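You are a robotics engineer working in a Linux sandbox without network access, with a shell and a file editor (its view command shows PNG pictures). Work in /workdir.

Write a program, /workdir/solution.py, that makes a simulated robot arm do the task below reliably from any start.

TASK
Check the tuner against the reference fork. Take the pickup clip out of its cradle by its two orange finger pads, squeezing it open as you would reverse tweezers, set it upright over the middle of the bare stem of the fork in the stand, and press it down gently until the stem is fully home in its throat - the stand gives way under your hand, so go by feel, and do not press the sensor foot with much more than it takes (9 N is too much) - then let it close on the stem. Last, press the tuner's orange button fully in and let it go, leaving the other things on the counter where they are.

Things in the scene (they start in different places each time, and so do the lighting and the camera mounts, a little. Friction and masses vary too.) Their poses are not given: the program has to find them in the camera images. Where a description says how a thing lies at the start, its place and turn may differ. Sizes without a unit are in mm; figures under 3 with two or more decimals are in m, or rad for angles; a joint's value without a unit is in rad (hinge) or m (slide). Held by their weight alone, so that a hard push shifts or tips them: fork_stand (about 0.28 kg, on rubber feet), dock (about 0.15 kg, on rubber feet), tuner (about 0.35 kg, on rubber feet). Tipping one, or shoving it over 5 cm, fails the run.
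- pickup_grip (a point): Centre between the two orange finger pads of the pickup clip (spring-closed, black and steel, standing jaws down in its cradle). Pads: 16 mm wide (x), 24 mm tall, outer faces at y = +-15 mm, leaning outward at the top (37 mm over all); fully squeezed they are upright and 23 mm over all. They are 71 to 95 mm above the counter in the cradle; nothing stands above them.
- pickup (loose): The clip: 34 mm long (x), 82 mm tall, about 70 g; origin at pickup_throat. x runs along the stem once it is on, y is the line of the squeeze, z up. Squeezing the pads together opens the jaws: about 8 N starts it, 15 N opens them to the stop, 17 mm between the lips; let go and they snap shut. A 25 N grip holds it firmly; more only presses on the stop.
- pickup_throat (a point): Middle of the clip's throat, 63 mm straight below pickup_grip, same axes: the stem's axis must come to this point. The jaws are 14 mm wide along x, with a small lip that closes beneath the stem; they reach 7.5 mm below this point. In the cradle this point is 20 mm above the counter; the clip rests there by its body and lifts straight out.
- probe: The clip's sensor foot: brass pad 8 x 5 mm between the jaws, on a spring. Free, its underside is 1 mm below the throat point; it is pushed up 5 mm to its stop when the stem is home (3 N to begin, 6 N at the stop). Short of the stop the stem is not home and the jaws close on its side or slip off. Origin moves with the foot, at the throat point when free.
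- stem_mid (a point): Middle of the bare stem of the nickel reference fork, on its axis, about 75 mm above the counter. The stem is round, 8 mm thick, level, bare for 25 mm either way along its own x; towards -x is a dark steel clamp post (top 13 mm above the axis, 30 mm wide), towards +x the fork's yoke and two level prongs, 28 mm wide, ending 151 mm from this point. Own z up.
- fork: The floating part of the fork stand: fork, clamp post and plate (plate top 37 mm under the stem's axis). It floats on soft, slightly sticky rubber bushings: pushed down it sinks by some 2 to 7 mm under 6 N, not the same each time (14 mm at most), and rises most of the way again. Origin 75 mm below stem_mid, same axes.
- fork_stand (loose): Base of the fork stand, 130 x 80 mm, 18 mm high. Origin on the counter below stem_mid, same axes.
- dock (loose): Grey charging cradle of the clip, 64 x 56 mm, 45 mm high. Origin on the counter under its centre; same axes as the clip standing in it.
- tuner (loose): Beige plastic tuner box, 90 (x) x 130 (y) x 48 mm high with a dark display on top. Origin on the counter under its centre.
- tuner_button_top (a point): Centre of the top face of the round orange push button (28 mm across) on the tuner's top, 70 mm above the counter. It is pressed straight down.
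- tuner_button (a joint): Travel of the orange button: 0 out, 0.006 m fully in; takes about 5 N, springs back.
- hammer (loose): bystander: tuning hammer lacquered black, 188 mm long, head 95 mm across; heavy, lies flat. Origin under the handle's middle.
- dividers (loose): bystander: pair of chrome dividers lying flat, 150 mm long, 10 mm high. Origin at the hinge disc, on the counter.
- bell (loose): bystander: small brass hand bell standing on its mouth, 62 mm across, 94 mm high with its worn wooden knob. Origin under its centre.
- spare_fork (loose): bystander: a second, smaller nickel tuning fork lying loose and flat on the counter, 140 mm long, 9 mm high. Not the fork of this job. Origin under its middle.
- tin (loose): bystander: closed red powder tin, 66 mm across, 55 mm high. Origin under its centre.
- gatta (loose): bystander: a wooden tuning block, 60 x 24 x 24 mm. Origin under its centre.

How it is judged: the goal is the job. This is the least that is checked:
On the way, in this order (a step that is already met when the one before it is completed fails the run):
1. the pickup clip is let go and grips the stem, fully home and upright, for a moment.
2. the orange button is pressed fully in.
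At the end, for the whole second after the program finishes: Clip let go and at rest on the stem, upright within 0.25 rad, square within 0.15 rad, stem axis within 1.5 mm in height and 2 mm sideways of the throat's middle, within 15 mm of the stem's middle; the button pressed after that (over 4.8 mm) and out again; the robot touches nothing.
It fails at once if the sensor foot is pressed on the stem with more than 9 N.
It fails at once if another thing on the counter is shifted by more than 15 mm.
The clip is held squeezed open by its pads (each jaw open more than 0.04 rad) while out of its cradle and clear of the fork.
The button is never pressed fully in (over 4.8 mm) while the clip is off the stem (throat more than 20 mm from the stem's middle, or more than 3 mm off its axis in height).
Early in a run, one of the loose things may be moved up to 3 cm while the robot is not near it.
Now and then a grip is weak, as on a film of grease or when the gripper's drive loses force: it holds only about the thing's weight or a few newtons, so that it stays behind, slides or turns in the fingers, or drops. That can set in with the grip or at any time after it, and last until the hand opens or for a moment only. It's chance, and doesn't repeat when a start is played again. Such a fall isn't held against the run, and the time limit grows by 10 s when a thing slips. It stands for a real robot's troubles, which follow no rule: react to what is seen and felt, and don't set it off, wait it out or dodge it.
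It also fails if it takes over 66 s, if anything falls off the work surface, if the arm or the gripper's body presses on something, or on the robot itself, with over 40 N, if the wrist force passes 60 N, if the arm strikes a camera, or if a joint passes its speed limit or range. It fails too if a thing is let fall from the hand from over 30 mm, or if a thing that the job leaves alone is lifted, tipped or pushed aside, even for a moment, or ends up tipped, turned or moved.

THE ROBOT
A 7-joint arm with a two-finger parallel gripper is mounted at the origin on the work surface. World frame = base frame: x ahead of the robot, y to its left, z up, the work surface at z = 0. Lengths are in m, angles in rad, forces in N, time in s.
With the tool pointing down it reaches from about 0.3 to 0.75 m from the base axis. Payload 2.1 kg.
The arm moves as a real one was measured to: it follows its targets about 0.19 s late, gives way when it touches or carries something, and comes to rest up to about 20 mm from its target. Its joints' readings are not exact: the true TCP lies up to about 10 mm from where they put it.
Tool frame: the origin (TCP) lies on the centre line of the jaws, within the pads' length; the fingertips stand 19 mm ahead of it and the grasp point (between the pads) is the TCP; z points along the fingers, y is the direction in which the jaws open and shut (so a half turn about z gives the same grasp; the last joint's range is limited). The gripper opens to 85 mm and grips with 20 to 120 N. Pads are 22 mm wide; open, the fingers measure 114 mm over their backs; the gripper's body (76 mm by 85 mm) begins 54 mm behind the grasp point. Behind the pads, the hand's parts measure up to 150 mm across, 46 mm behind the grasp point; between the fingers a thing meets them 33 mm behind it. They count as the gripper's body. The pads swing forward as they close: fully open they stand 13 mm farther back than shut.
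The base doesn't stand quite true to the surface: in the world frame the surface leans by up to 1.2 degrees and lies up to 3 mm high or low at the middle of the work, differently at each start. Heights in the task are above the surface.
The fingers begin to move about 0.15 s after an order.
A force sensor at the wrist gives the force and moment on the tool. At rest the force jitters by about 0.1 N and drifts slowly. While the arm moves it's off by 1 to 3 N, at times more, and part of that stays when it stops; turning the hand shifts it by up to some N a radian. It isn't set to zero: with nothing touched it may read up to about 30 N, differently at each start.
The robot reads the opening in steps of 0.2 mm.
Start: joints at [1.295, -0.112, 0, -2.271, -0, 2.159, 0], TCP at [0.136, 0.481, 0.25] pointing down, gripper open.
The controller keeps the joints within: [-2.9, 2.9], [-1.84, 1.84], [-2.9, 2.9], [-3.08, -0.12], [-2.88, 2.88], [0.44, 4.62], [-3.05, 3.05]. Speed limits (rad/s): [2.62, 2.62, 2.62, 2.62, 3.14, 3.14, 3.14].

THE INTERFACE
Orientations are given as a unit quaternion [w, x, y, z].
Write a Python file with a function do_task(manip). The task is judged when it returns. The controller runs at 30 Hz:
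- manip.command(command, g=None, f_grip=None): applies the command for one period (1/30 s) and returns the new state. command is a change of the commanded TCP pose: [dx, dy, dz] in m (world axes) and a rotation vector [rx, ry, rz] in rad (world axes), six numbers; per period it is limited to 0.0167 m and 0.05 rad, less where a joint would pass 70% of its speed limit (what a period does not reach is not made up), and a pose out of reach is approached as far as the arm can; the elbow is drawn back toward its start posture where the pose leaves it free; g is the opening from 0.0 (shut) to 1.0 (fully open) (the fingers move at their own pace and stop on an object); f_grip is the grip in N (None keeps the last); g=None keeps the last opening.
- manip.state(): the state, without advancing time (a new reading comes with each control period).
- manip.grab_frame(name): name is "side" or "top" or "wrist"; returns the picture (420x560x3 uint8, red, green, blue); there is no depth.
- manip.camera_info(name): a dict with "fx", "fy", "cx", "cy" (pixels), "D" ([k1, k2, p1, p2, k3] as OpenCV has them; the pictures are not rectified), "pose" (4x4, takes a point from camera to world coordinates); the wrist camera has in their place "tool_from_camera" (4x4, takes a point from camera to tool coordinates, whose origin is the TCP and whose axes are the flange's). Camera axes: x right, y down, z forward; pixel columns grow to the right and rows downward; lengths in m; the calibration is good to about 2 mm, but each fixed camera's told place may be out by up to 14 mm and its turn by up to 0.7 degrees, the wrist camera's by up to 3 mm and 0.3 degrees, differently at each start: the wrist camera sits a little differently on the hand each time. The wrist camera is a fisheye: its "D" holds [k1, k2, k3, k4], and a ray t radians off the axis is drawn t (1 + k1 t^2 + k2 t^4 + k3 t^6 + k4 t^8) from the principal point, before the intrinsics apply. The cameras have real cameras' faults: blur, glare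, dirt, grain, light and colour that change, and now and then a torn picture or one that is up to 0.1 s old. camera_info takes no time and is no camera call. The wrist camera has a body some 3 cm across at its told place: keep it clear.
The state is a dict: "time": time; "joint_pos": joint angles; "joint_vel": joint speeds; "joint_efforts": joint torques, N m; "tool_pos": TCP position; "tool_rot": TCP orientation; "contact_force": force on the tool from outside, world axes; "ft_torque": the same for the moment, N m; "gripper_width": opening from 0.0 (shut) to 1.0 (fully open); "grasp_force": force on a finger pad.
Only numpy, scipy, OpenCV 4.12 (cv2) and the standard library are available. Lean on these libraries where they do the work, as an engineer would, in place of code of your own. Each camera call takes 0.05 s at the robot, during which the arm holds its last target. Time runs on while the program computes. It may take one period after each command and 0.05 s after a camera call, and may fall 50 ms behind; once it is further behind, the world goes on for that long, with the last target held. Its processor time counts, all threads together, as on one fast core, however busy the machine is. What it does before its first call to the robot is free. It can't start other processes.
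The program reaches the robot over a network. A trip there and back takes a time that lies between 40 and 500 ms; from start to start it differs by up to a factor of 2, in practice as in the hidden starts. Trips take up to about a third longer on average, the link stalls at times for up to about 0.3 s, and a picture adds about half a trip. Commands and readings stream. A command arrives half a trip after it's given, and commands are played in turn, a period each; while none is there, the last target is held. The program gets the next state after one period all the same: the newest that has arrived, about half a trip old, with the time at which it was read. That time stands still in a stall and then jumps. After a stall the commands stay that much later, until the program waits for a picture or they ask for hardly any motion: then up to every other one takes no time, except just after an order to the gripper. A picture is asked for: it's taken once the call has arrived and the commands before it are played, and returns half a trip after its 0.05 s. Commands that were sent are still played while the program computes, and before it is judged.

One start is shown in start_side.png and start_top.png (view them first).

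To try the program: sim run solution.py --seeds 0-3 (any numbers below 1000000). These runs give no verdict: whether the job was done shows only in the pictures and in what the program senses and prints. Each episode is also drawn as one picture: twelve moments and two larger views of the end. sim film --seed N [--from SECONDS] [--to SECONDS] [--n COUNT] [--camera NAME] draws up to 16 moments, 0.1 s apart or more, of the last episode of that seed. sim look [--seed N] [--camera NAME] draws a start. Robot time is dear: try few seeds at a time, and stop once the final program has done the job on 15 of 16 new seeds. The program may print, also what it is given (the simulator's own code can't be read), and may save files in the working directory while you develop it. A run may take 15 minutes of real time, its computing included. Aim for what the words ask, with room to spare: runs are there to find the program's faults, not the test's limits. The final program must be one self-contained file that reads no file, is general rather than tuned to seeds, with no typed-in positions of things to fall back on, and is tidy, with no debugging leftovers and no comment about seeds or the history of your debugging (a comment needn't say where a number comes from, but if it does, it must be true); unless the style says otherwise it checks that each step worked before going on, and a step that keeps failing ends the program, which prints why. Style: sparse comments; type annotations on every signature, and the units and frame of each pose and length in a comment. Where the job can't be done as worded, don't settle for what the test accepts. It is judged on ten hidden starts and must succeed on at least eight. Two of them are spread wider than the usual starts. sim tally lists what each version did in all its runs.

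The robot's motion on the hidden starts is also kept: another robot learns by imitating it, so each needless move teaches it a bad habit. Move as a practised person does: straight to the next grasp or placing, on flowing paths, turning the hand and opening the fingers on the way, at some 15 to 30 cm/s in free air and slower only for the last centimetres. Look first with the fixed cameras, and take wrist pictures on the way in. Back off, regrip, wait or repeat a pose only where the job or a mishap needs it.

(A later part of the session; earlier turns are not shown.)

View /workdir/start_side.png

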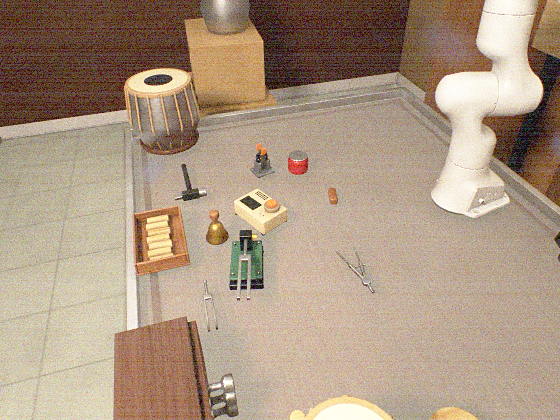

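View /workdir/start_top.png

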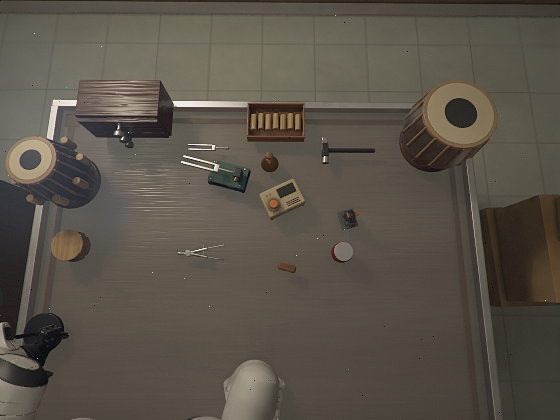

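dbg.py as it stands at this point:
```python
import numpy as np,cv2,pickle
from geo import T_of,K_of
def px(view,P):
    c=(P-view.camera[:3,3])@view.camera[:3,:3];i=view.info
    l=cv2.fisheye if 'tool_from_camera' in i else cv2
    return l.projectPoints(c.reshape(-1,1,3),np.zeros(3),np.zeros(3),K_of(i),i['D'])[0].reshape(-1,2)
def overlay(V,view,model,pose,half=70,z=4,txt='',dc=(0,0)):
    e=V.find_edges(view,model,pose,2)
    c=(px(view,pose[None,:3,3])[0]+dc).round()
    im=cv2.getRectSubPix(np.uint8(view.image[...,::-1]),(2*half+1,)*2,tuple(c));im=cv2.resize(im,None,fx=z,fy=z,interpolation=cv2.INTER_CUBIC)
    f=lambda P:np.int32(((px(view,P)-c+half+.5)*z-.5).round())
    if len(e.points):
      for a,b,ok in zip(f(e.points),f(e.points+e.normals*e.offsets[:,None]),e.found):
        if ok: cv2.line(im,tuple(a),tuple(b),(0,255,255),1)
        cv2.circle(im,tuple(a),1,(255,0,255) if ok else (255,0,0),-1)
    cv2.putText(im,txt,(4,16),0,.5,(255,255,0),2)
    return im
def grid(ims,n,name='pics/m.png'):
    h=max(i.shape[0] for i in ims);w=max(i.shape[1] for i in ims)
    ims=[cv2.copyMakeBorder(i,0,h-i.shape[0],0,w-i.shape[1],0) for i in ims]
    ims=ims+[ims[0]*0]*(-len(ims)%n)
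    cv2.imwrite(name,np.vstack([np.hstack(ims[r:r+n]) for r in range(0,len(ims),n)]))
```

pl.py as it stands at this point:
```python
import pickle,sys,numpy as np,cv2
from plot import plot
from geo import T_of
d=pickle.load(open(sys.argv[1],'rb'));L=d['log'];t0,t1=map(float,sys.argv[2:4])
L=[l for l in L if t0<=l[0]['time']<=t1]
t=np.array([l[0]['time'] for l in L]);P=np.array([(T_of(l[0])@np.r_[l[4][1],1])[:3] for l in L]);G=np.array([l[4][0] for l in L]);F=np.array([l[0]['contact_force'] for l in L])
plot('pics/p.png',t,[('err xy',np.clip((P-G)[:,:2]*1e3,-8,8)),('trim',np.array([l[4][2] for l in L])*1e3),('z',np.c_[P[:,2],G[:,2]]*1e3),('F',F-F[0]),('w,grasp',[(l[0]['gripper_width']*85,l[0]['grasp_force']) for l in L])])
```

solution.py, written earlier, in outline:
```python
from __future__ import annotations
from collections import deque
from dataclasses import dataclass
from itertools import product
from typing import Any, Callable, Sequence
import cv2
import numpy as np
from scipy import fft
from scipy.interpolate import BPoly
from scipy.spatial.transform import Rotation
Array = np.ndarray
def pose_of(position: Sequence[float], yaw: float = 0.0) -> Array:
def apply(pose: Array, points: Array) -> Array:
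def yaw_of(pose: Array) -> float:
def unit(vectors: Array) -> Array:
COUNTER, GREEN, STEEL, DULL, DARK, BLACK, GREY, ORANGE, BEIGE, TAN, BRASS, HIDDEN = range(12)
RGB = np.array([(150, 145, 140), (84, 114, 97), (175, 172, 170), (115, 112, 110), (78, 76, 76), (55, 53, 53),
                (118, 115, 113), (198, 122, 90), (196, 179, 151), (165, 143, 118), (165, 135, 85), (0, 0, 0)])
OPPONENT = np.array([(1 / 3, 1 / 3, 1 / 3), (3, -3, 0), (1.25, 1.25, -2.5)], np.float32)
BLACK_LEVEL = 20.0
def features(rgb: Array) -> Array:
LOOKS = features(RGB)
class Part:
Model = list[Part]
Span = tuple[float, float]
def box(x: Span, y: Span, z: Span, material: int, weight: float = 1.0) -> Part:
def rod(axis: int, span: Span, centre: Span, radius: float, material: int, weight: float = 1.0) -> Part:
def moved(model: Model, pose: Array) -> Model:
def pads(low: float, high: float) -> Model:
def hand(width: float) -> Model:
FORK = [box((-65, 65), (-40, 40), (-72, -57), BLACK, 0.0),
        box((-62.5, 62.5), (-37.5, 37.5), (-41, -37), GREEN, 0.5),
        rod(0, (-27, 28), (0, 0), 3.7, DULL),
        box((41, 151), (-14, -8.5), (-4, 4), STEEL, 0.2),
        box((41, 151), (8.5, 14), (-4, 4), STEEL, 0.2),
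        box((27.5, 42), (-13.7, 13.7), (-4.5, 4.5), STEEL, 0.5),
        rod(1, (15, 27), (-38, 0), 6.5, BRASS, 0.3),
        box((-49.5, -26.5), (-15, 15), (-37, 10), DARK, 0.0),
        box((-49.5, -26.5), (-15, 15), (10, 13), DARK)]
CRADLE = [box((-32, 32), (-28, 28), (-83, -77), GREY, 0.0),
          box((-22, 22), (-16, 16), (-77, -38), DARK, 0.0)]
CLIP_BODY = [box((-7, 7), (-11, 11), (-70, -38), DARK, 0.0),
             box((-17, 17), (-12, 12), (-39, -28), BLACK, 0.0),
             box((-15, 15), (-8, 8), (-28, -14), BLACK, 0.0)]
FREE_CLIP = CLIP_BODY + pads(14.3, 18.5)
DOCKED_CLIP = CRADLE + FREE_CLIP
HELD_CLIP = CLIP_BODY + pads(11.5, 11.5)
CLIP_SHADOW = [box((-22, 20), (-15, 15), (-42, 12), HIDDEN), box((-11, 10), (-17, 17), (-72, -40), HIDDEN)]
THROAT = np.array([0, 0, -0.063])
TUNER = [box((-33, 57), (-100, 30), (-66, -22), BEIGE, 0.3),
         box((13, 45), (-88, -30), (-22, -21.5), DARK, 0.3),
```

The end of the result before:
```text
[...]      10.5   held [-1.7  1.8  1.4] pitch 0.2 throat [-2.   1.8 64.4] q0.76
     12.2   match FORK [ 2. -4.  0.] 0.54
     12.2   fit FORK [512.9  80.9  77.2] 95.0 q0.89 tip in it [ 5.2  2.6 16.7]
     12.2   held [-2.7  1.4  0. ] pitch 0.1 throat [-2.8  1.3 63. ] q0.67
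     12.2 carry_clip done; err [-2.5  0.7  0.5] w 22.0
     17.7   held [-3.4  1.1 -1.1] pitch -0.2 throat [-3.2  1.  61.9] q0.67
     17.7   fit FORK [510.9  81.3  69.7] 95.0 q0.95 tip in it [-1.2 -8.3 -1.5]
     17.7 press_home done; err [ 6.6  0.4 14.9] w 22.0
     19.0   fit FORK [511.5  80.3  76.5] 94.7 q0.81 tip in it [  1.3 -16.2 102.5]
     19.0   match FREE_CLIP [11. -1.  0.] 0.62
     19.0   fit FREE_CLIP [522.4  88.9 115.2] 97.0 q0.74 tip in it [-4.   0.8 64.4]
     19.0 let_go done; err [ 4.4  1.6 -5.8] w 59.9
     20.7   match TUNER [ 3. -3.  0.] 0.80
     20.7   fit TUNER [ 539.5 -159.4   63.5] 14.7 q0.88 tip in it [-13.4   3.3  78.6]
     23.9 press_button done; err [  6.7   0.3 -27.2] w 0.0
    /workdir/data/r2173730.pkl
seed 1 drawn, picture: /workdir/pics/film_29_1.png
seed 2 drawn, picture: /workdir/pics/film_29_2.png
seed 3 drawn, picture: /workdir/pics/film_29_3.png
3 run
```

```bash
cd /workdir; cat > show.py <<'E'
import sys,pickle,solution as V
from dbg import *
def show(n,which=None):
  d=pickle.load(open(n,'rb'),);ims=[]
  for nt in d['notes']:
    if nt[0]=='fit' and (which is None or nt[1] in which):
        _,M,k,p,q,hand,cam,st=nt;f=d['fr'][k];v=V.View(f[1],d['info'][f[0]],cam,hand)
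        big=M in('FORK','TUNER')
        ims.append(overlay(V,v,getattr(V,M),p,*((62,3) if big else (37,5)),'%s %s %.1f q%.2f'%(n[-8:-4],M,f[3]['time'],q),(0,-10)))
  return ims
sys.modules['S']=V
if __name__=='__main__': grid(sum([show(n) for n in sys.argv[1:]],[]),5)
E
sed -i 's/^d=pickle/import solution;sys.modules["S"]=solution\nd=pickle/' pl.py
python3 pl.py data/r2173730.pkl 3 40; python3 show.py data/r2173730.pkl data/r2173767.pkl
```

View /workdir/pics/m.png

View /workdir/pics/p.png

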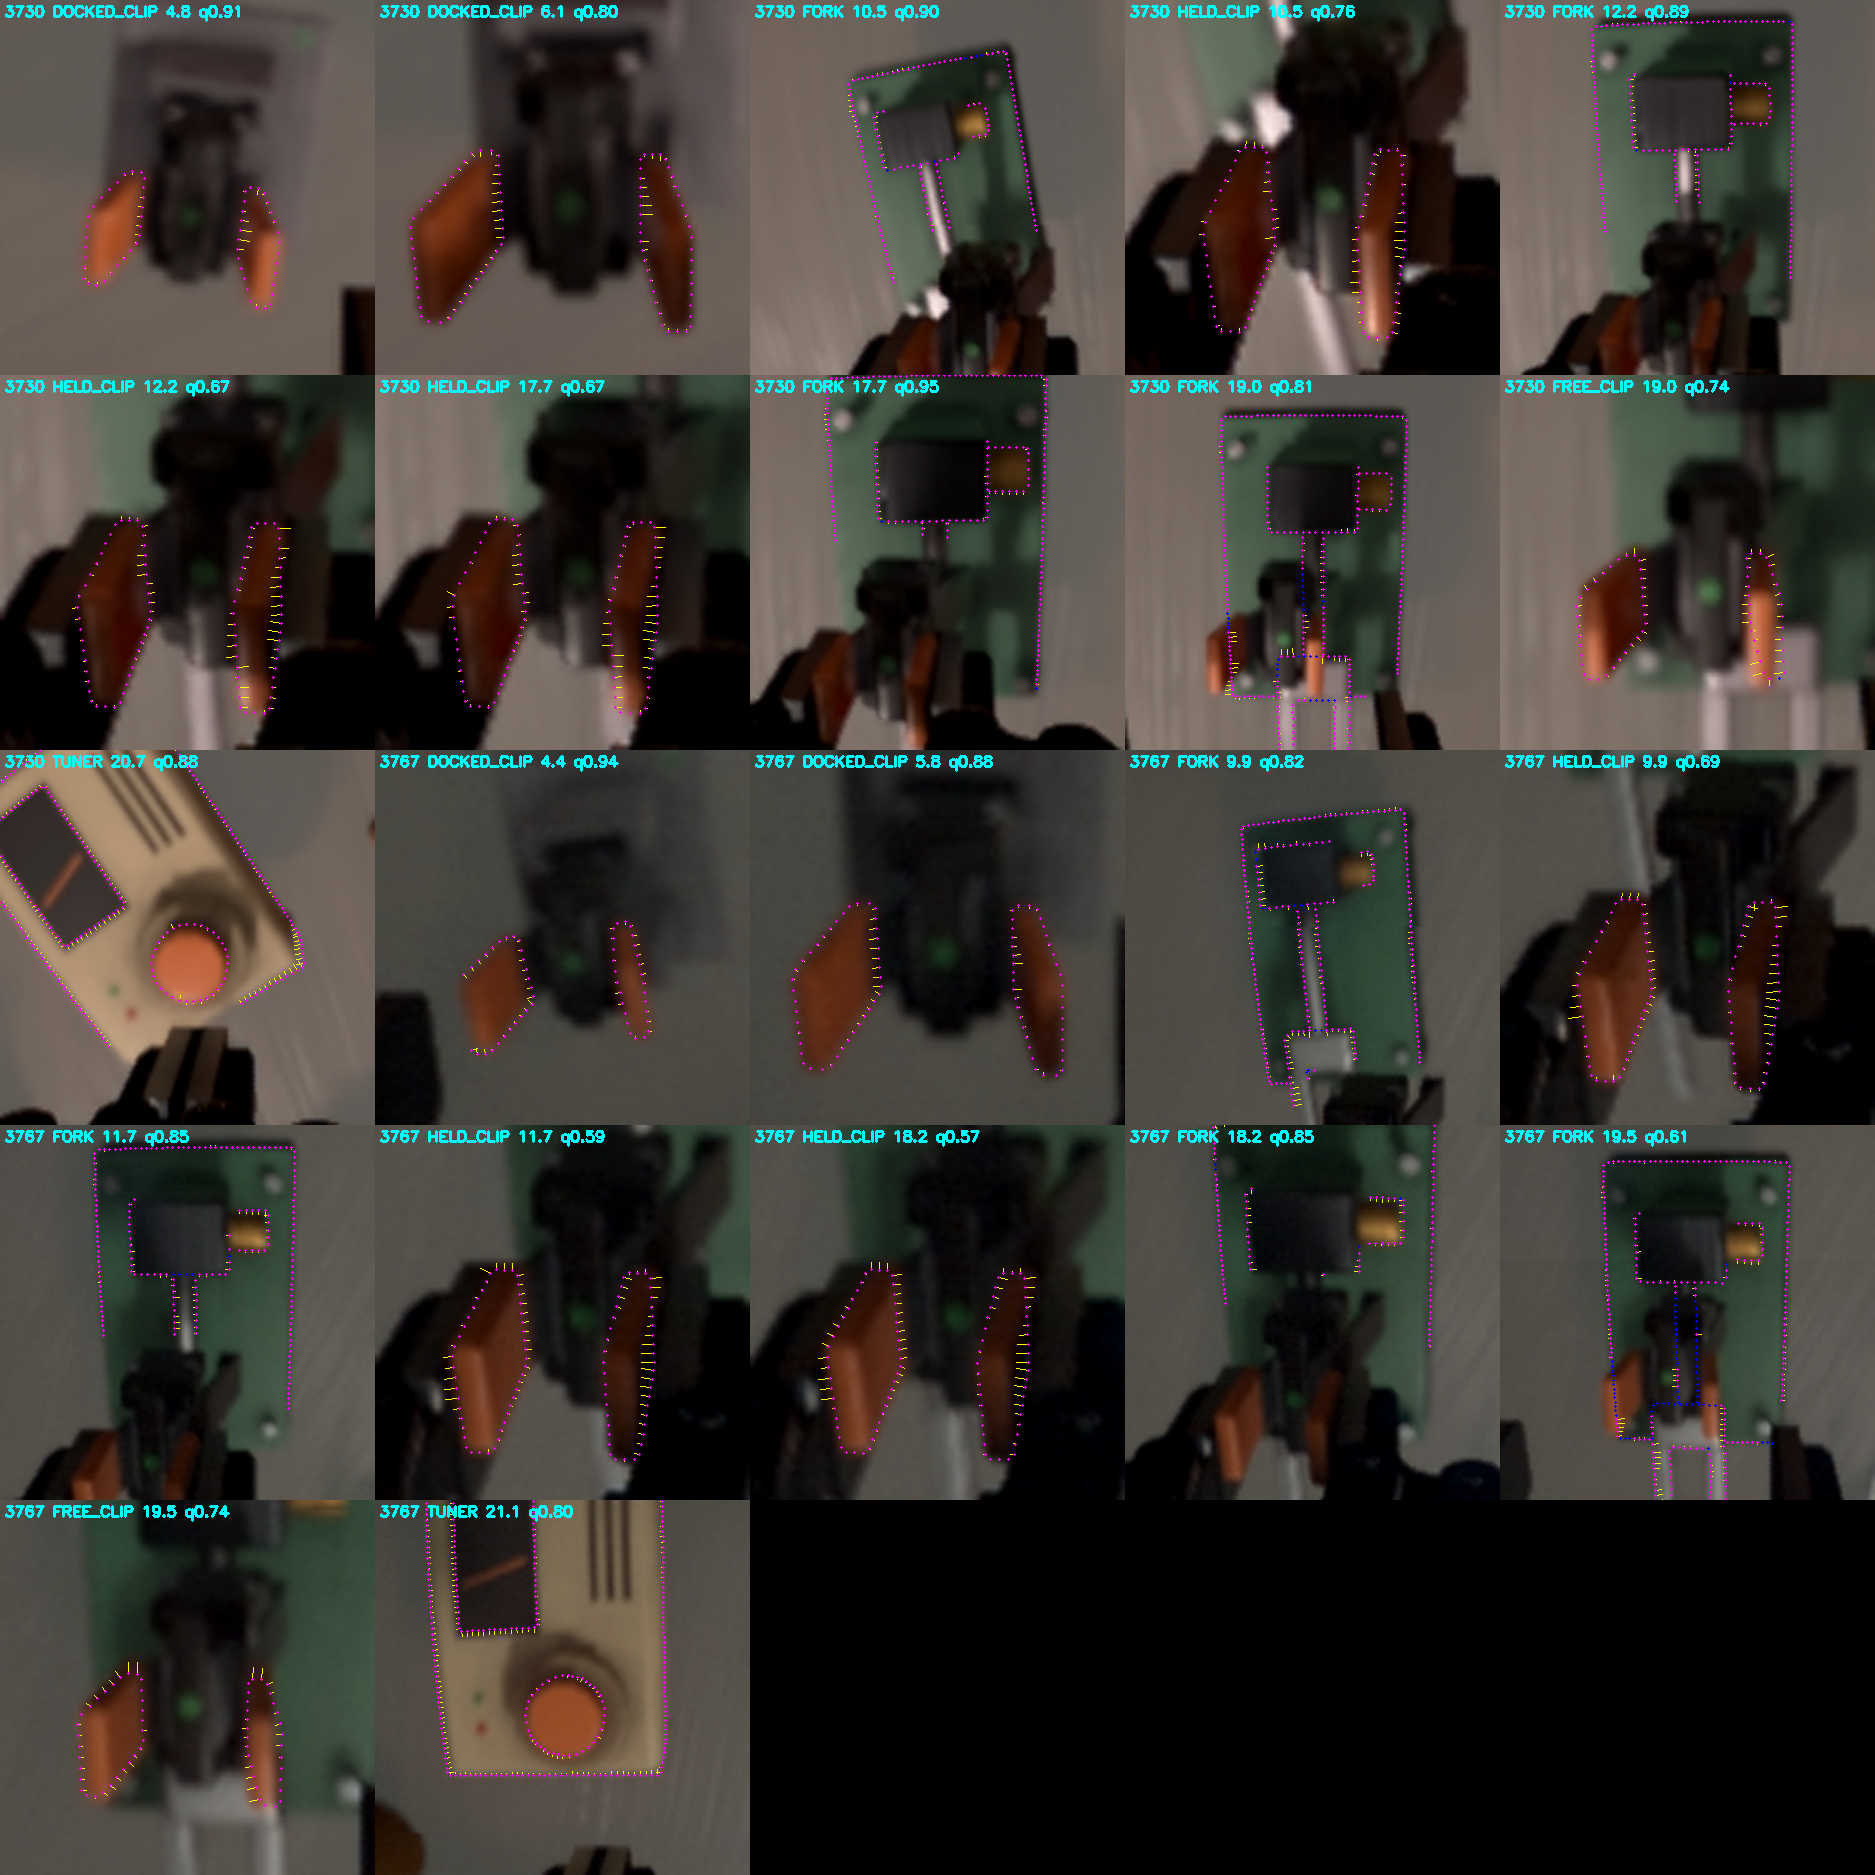

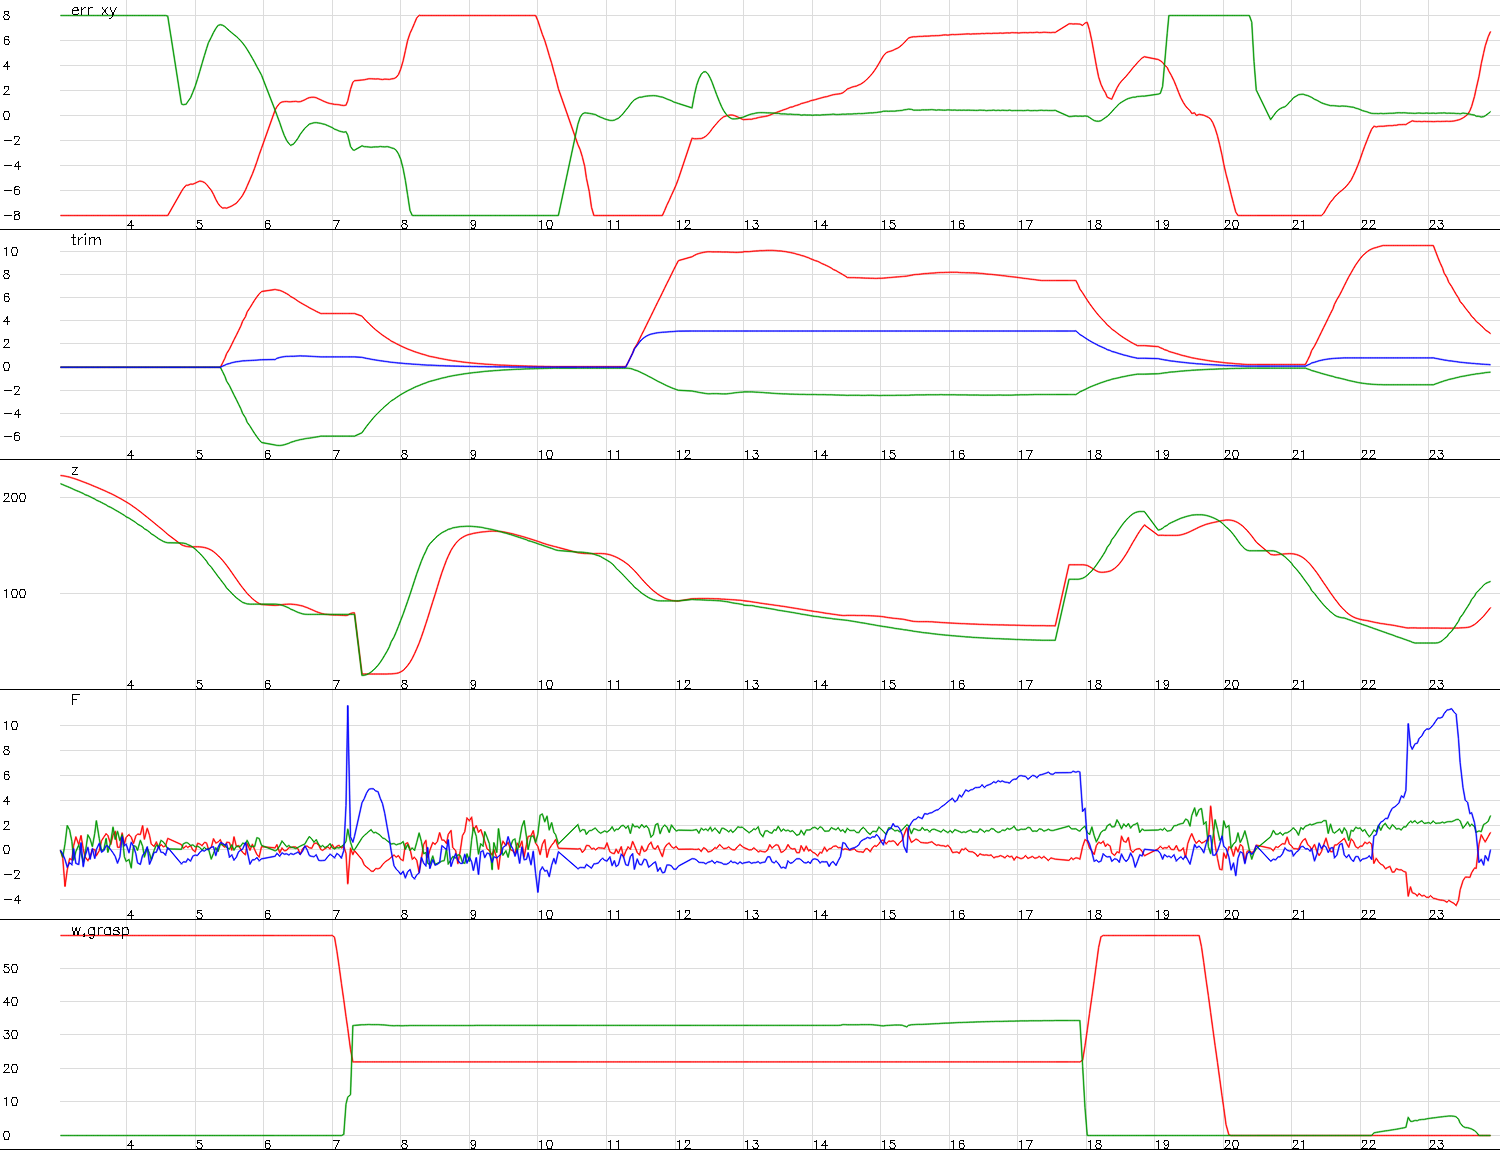

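```bash
cd /workdir; cat > t9.py <<'E'
import sys,pickle,solution as V
sys.modules['S']=V
from dbg import *
ims=[]
def one(im,info,y0):
    v=V.View(im,info,info['tool_from_camera'],[])
    c=np.array([250,256]);z=7;h=42
    o=cv2.resize(np.uint8(255*(im[c[1]-h:c[1]+h,c[0]-32:c[0]+32,::-1]/255.)**.6),None,fx=z,fy=z,interpolation=cv2.INTER_CUBIC)
    f=lambda P:np.int32((px(v,np.array(P,float)/1000)-c+[32,h]+.5)*z)
    x,y,zz=y0
    for a in f([(x,y,zz+14),(x-17,y,zz+38),(x-17,y-11,zz+38),(x-17,y+11,zz+38),(x-7,y-8.5,zz+70.5),(x-7,y+8.5,zz+70.5),(x-7,y,zz+63)]): cv2.circle(o,tuple(a),2,(0,255,255),-1)
    for s in(-1,1):
      for P in ([(x-8,y+s*11.5,zz+12),(x-8,y+s*11.5,zz-12),(x+8,y+s*11.5,zz-12),(x+8,y+s*7.5,zz-12),(x-8,y+s*7.5,zz-12),(x-8,y+s*7.5,zz+12)],): cv2.polylines(o,[f(P)],True,(255,255,0),1)
    return o
for n in sys.argv[1:]:
  d=pickle.load(open(n,'rb'))
  for nt in [a for a in d['notes'] if a[0]=='fit' and a[1]=='HELD_CLIP'][1:3]:
    f=d['fr'][nt[2]];h=np.linalg.inv(T_of(f[3]))@nt[3];ims.append(one(f[1],d['info']['wrist'],h[:3,3]*1e3))
d=pickle.load(open('data/ex2.pkl','rb'));fr=[f for f in d['fr'] if f[0]=='wrist']
for k in(8,9): ims.append(one(fr[k][1],d['info']['wrist'],(.2,1.1,4.6)))
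grid(ims,4)
E
python3 t9.py data/r2173767.pkl data/r2173798.pkl data/r2173730.pkl; python3 pl.py data/r2173798.pkl 12 22
```

View /workdir/pics/m.png

View /workdir/pics/p.png

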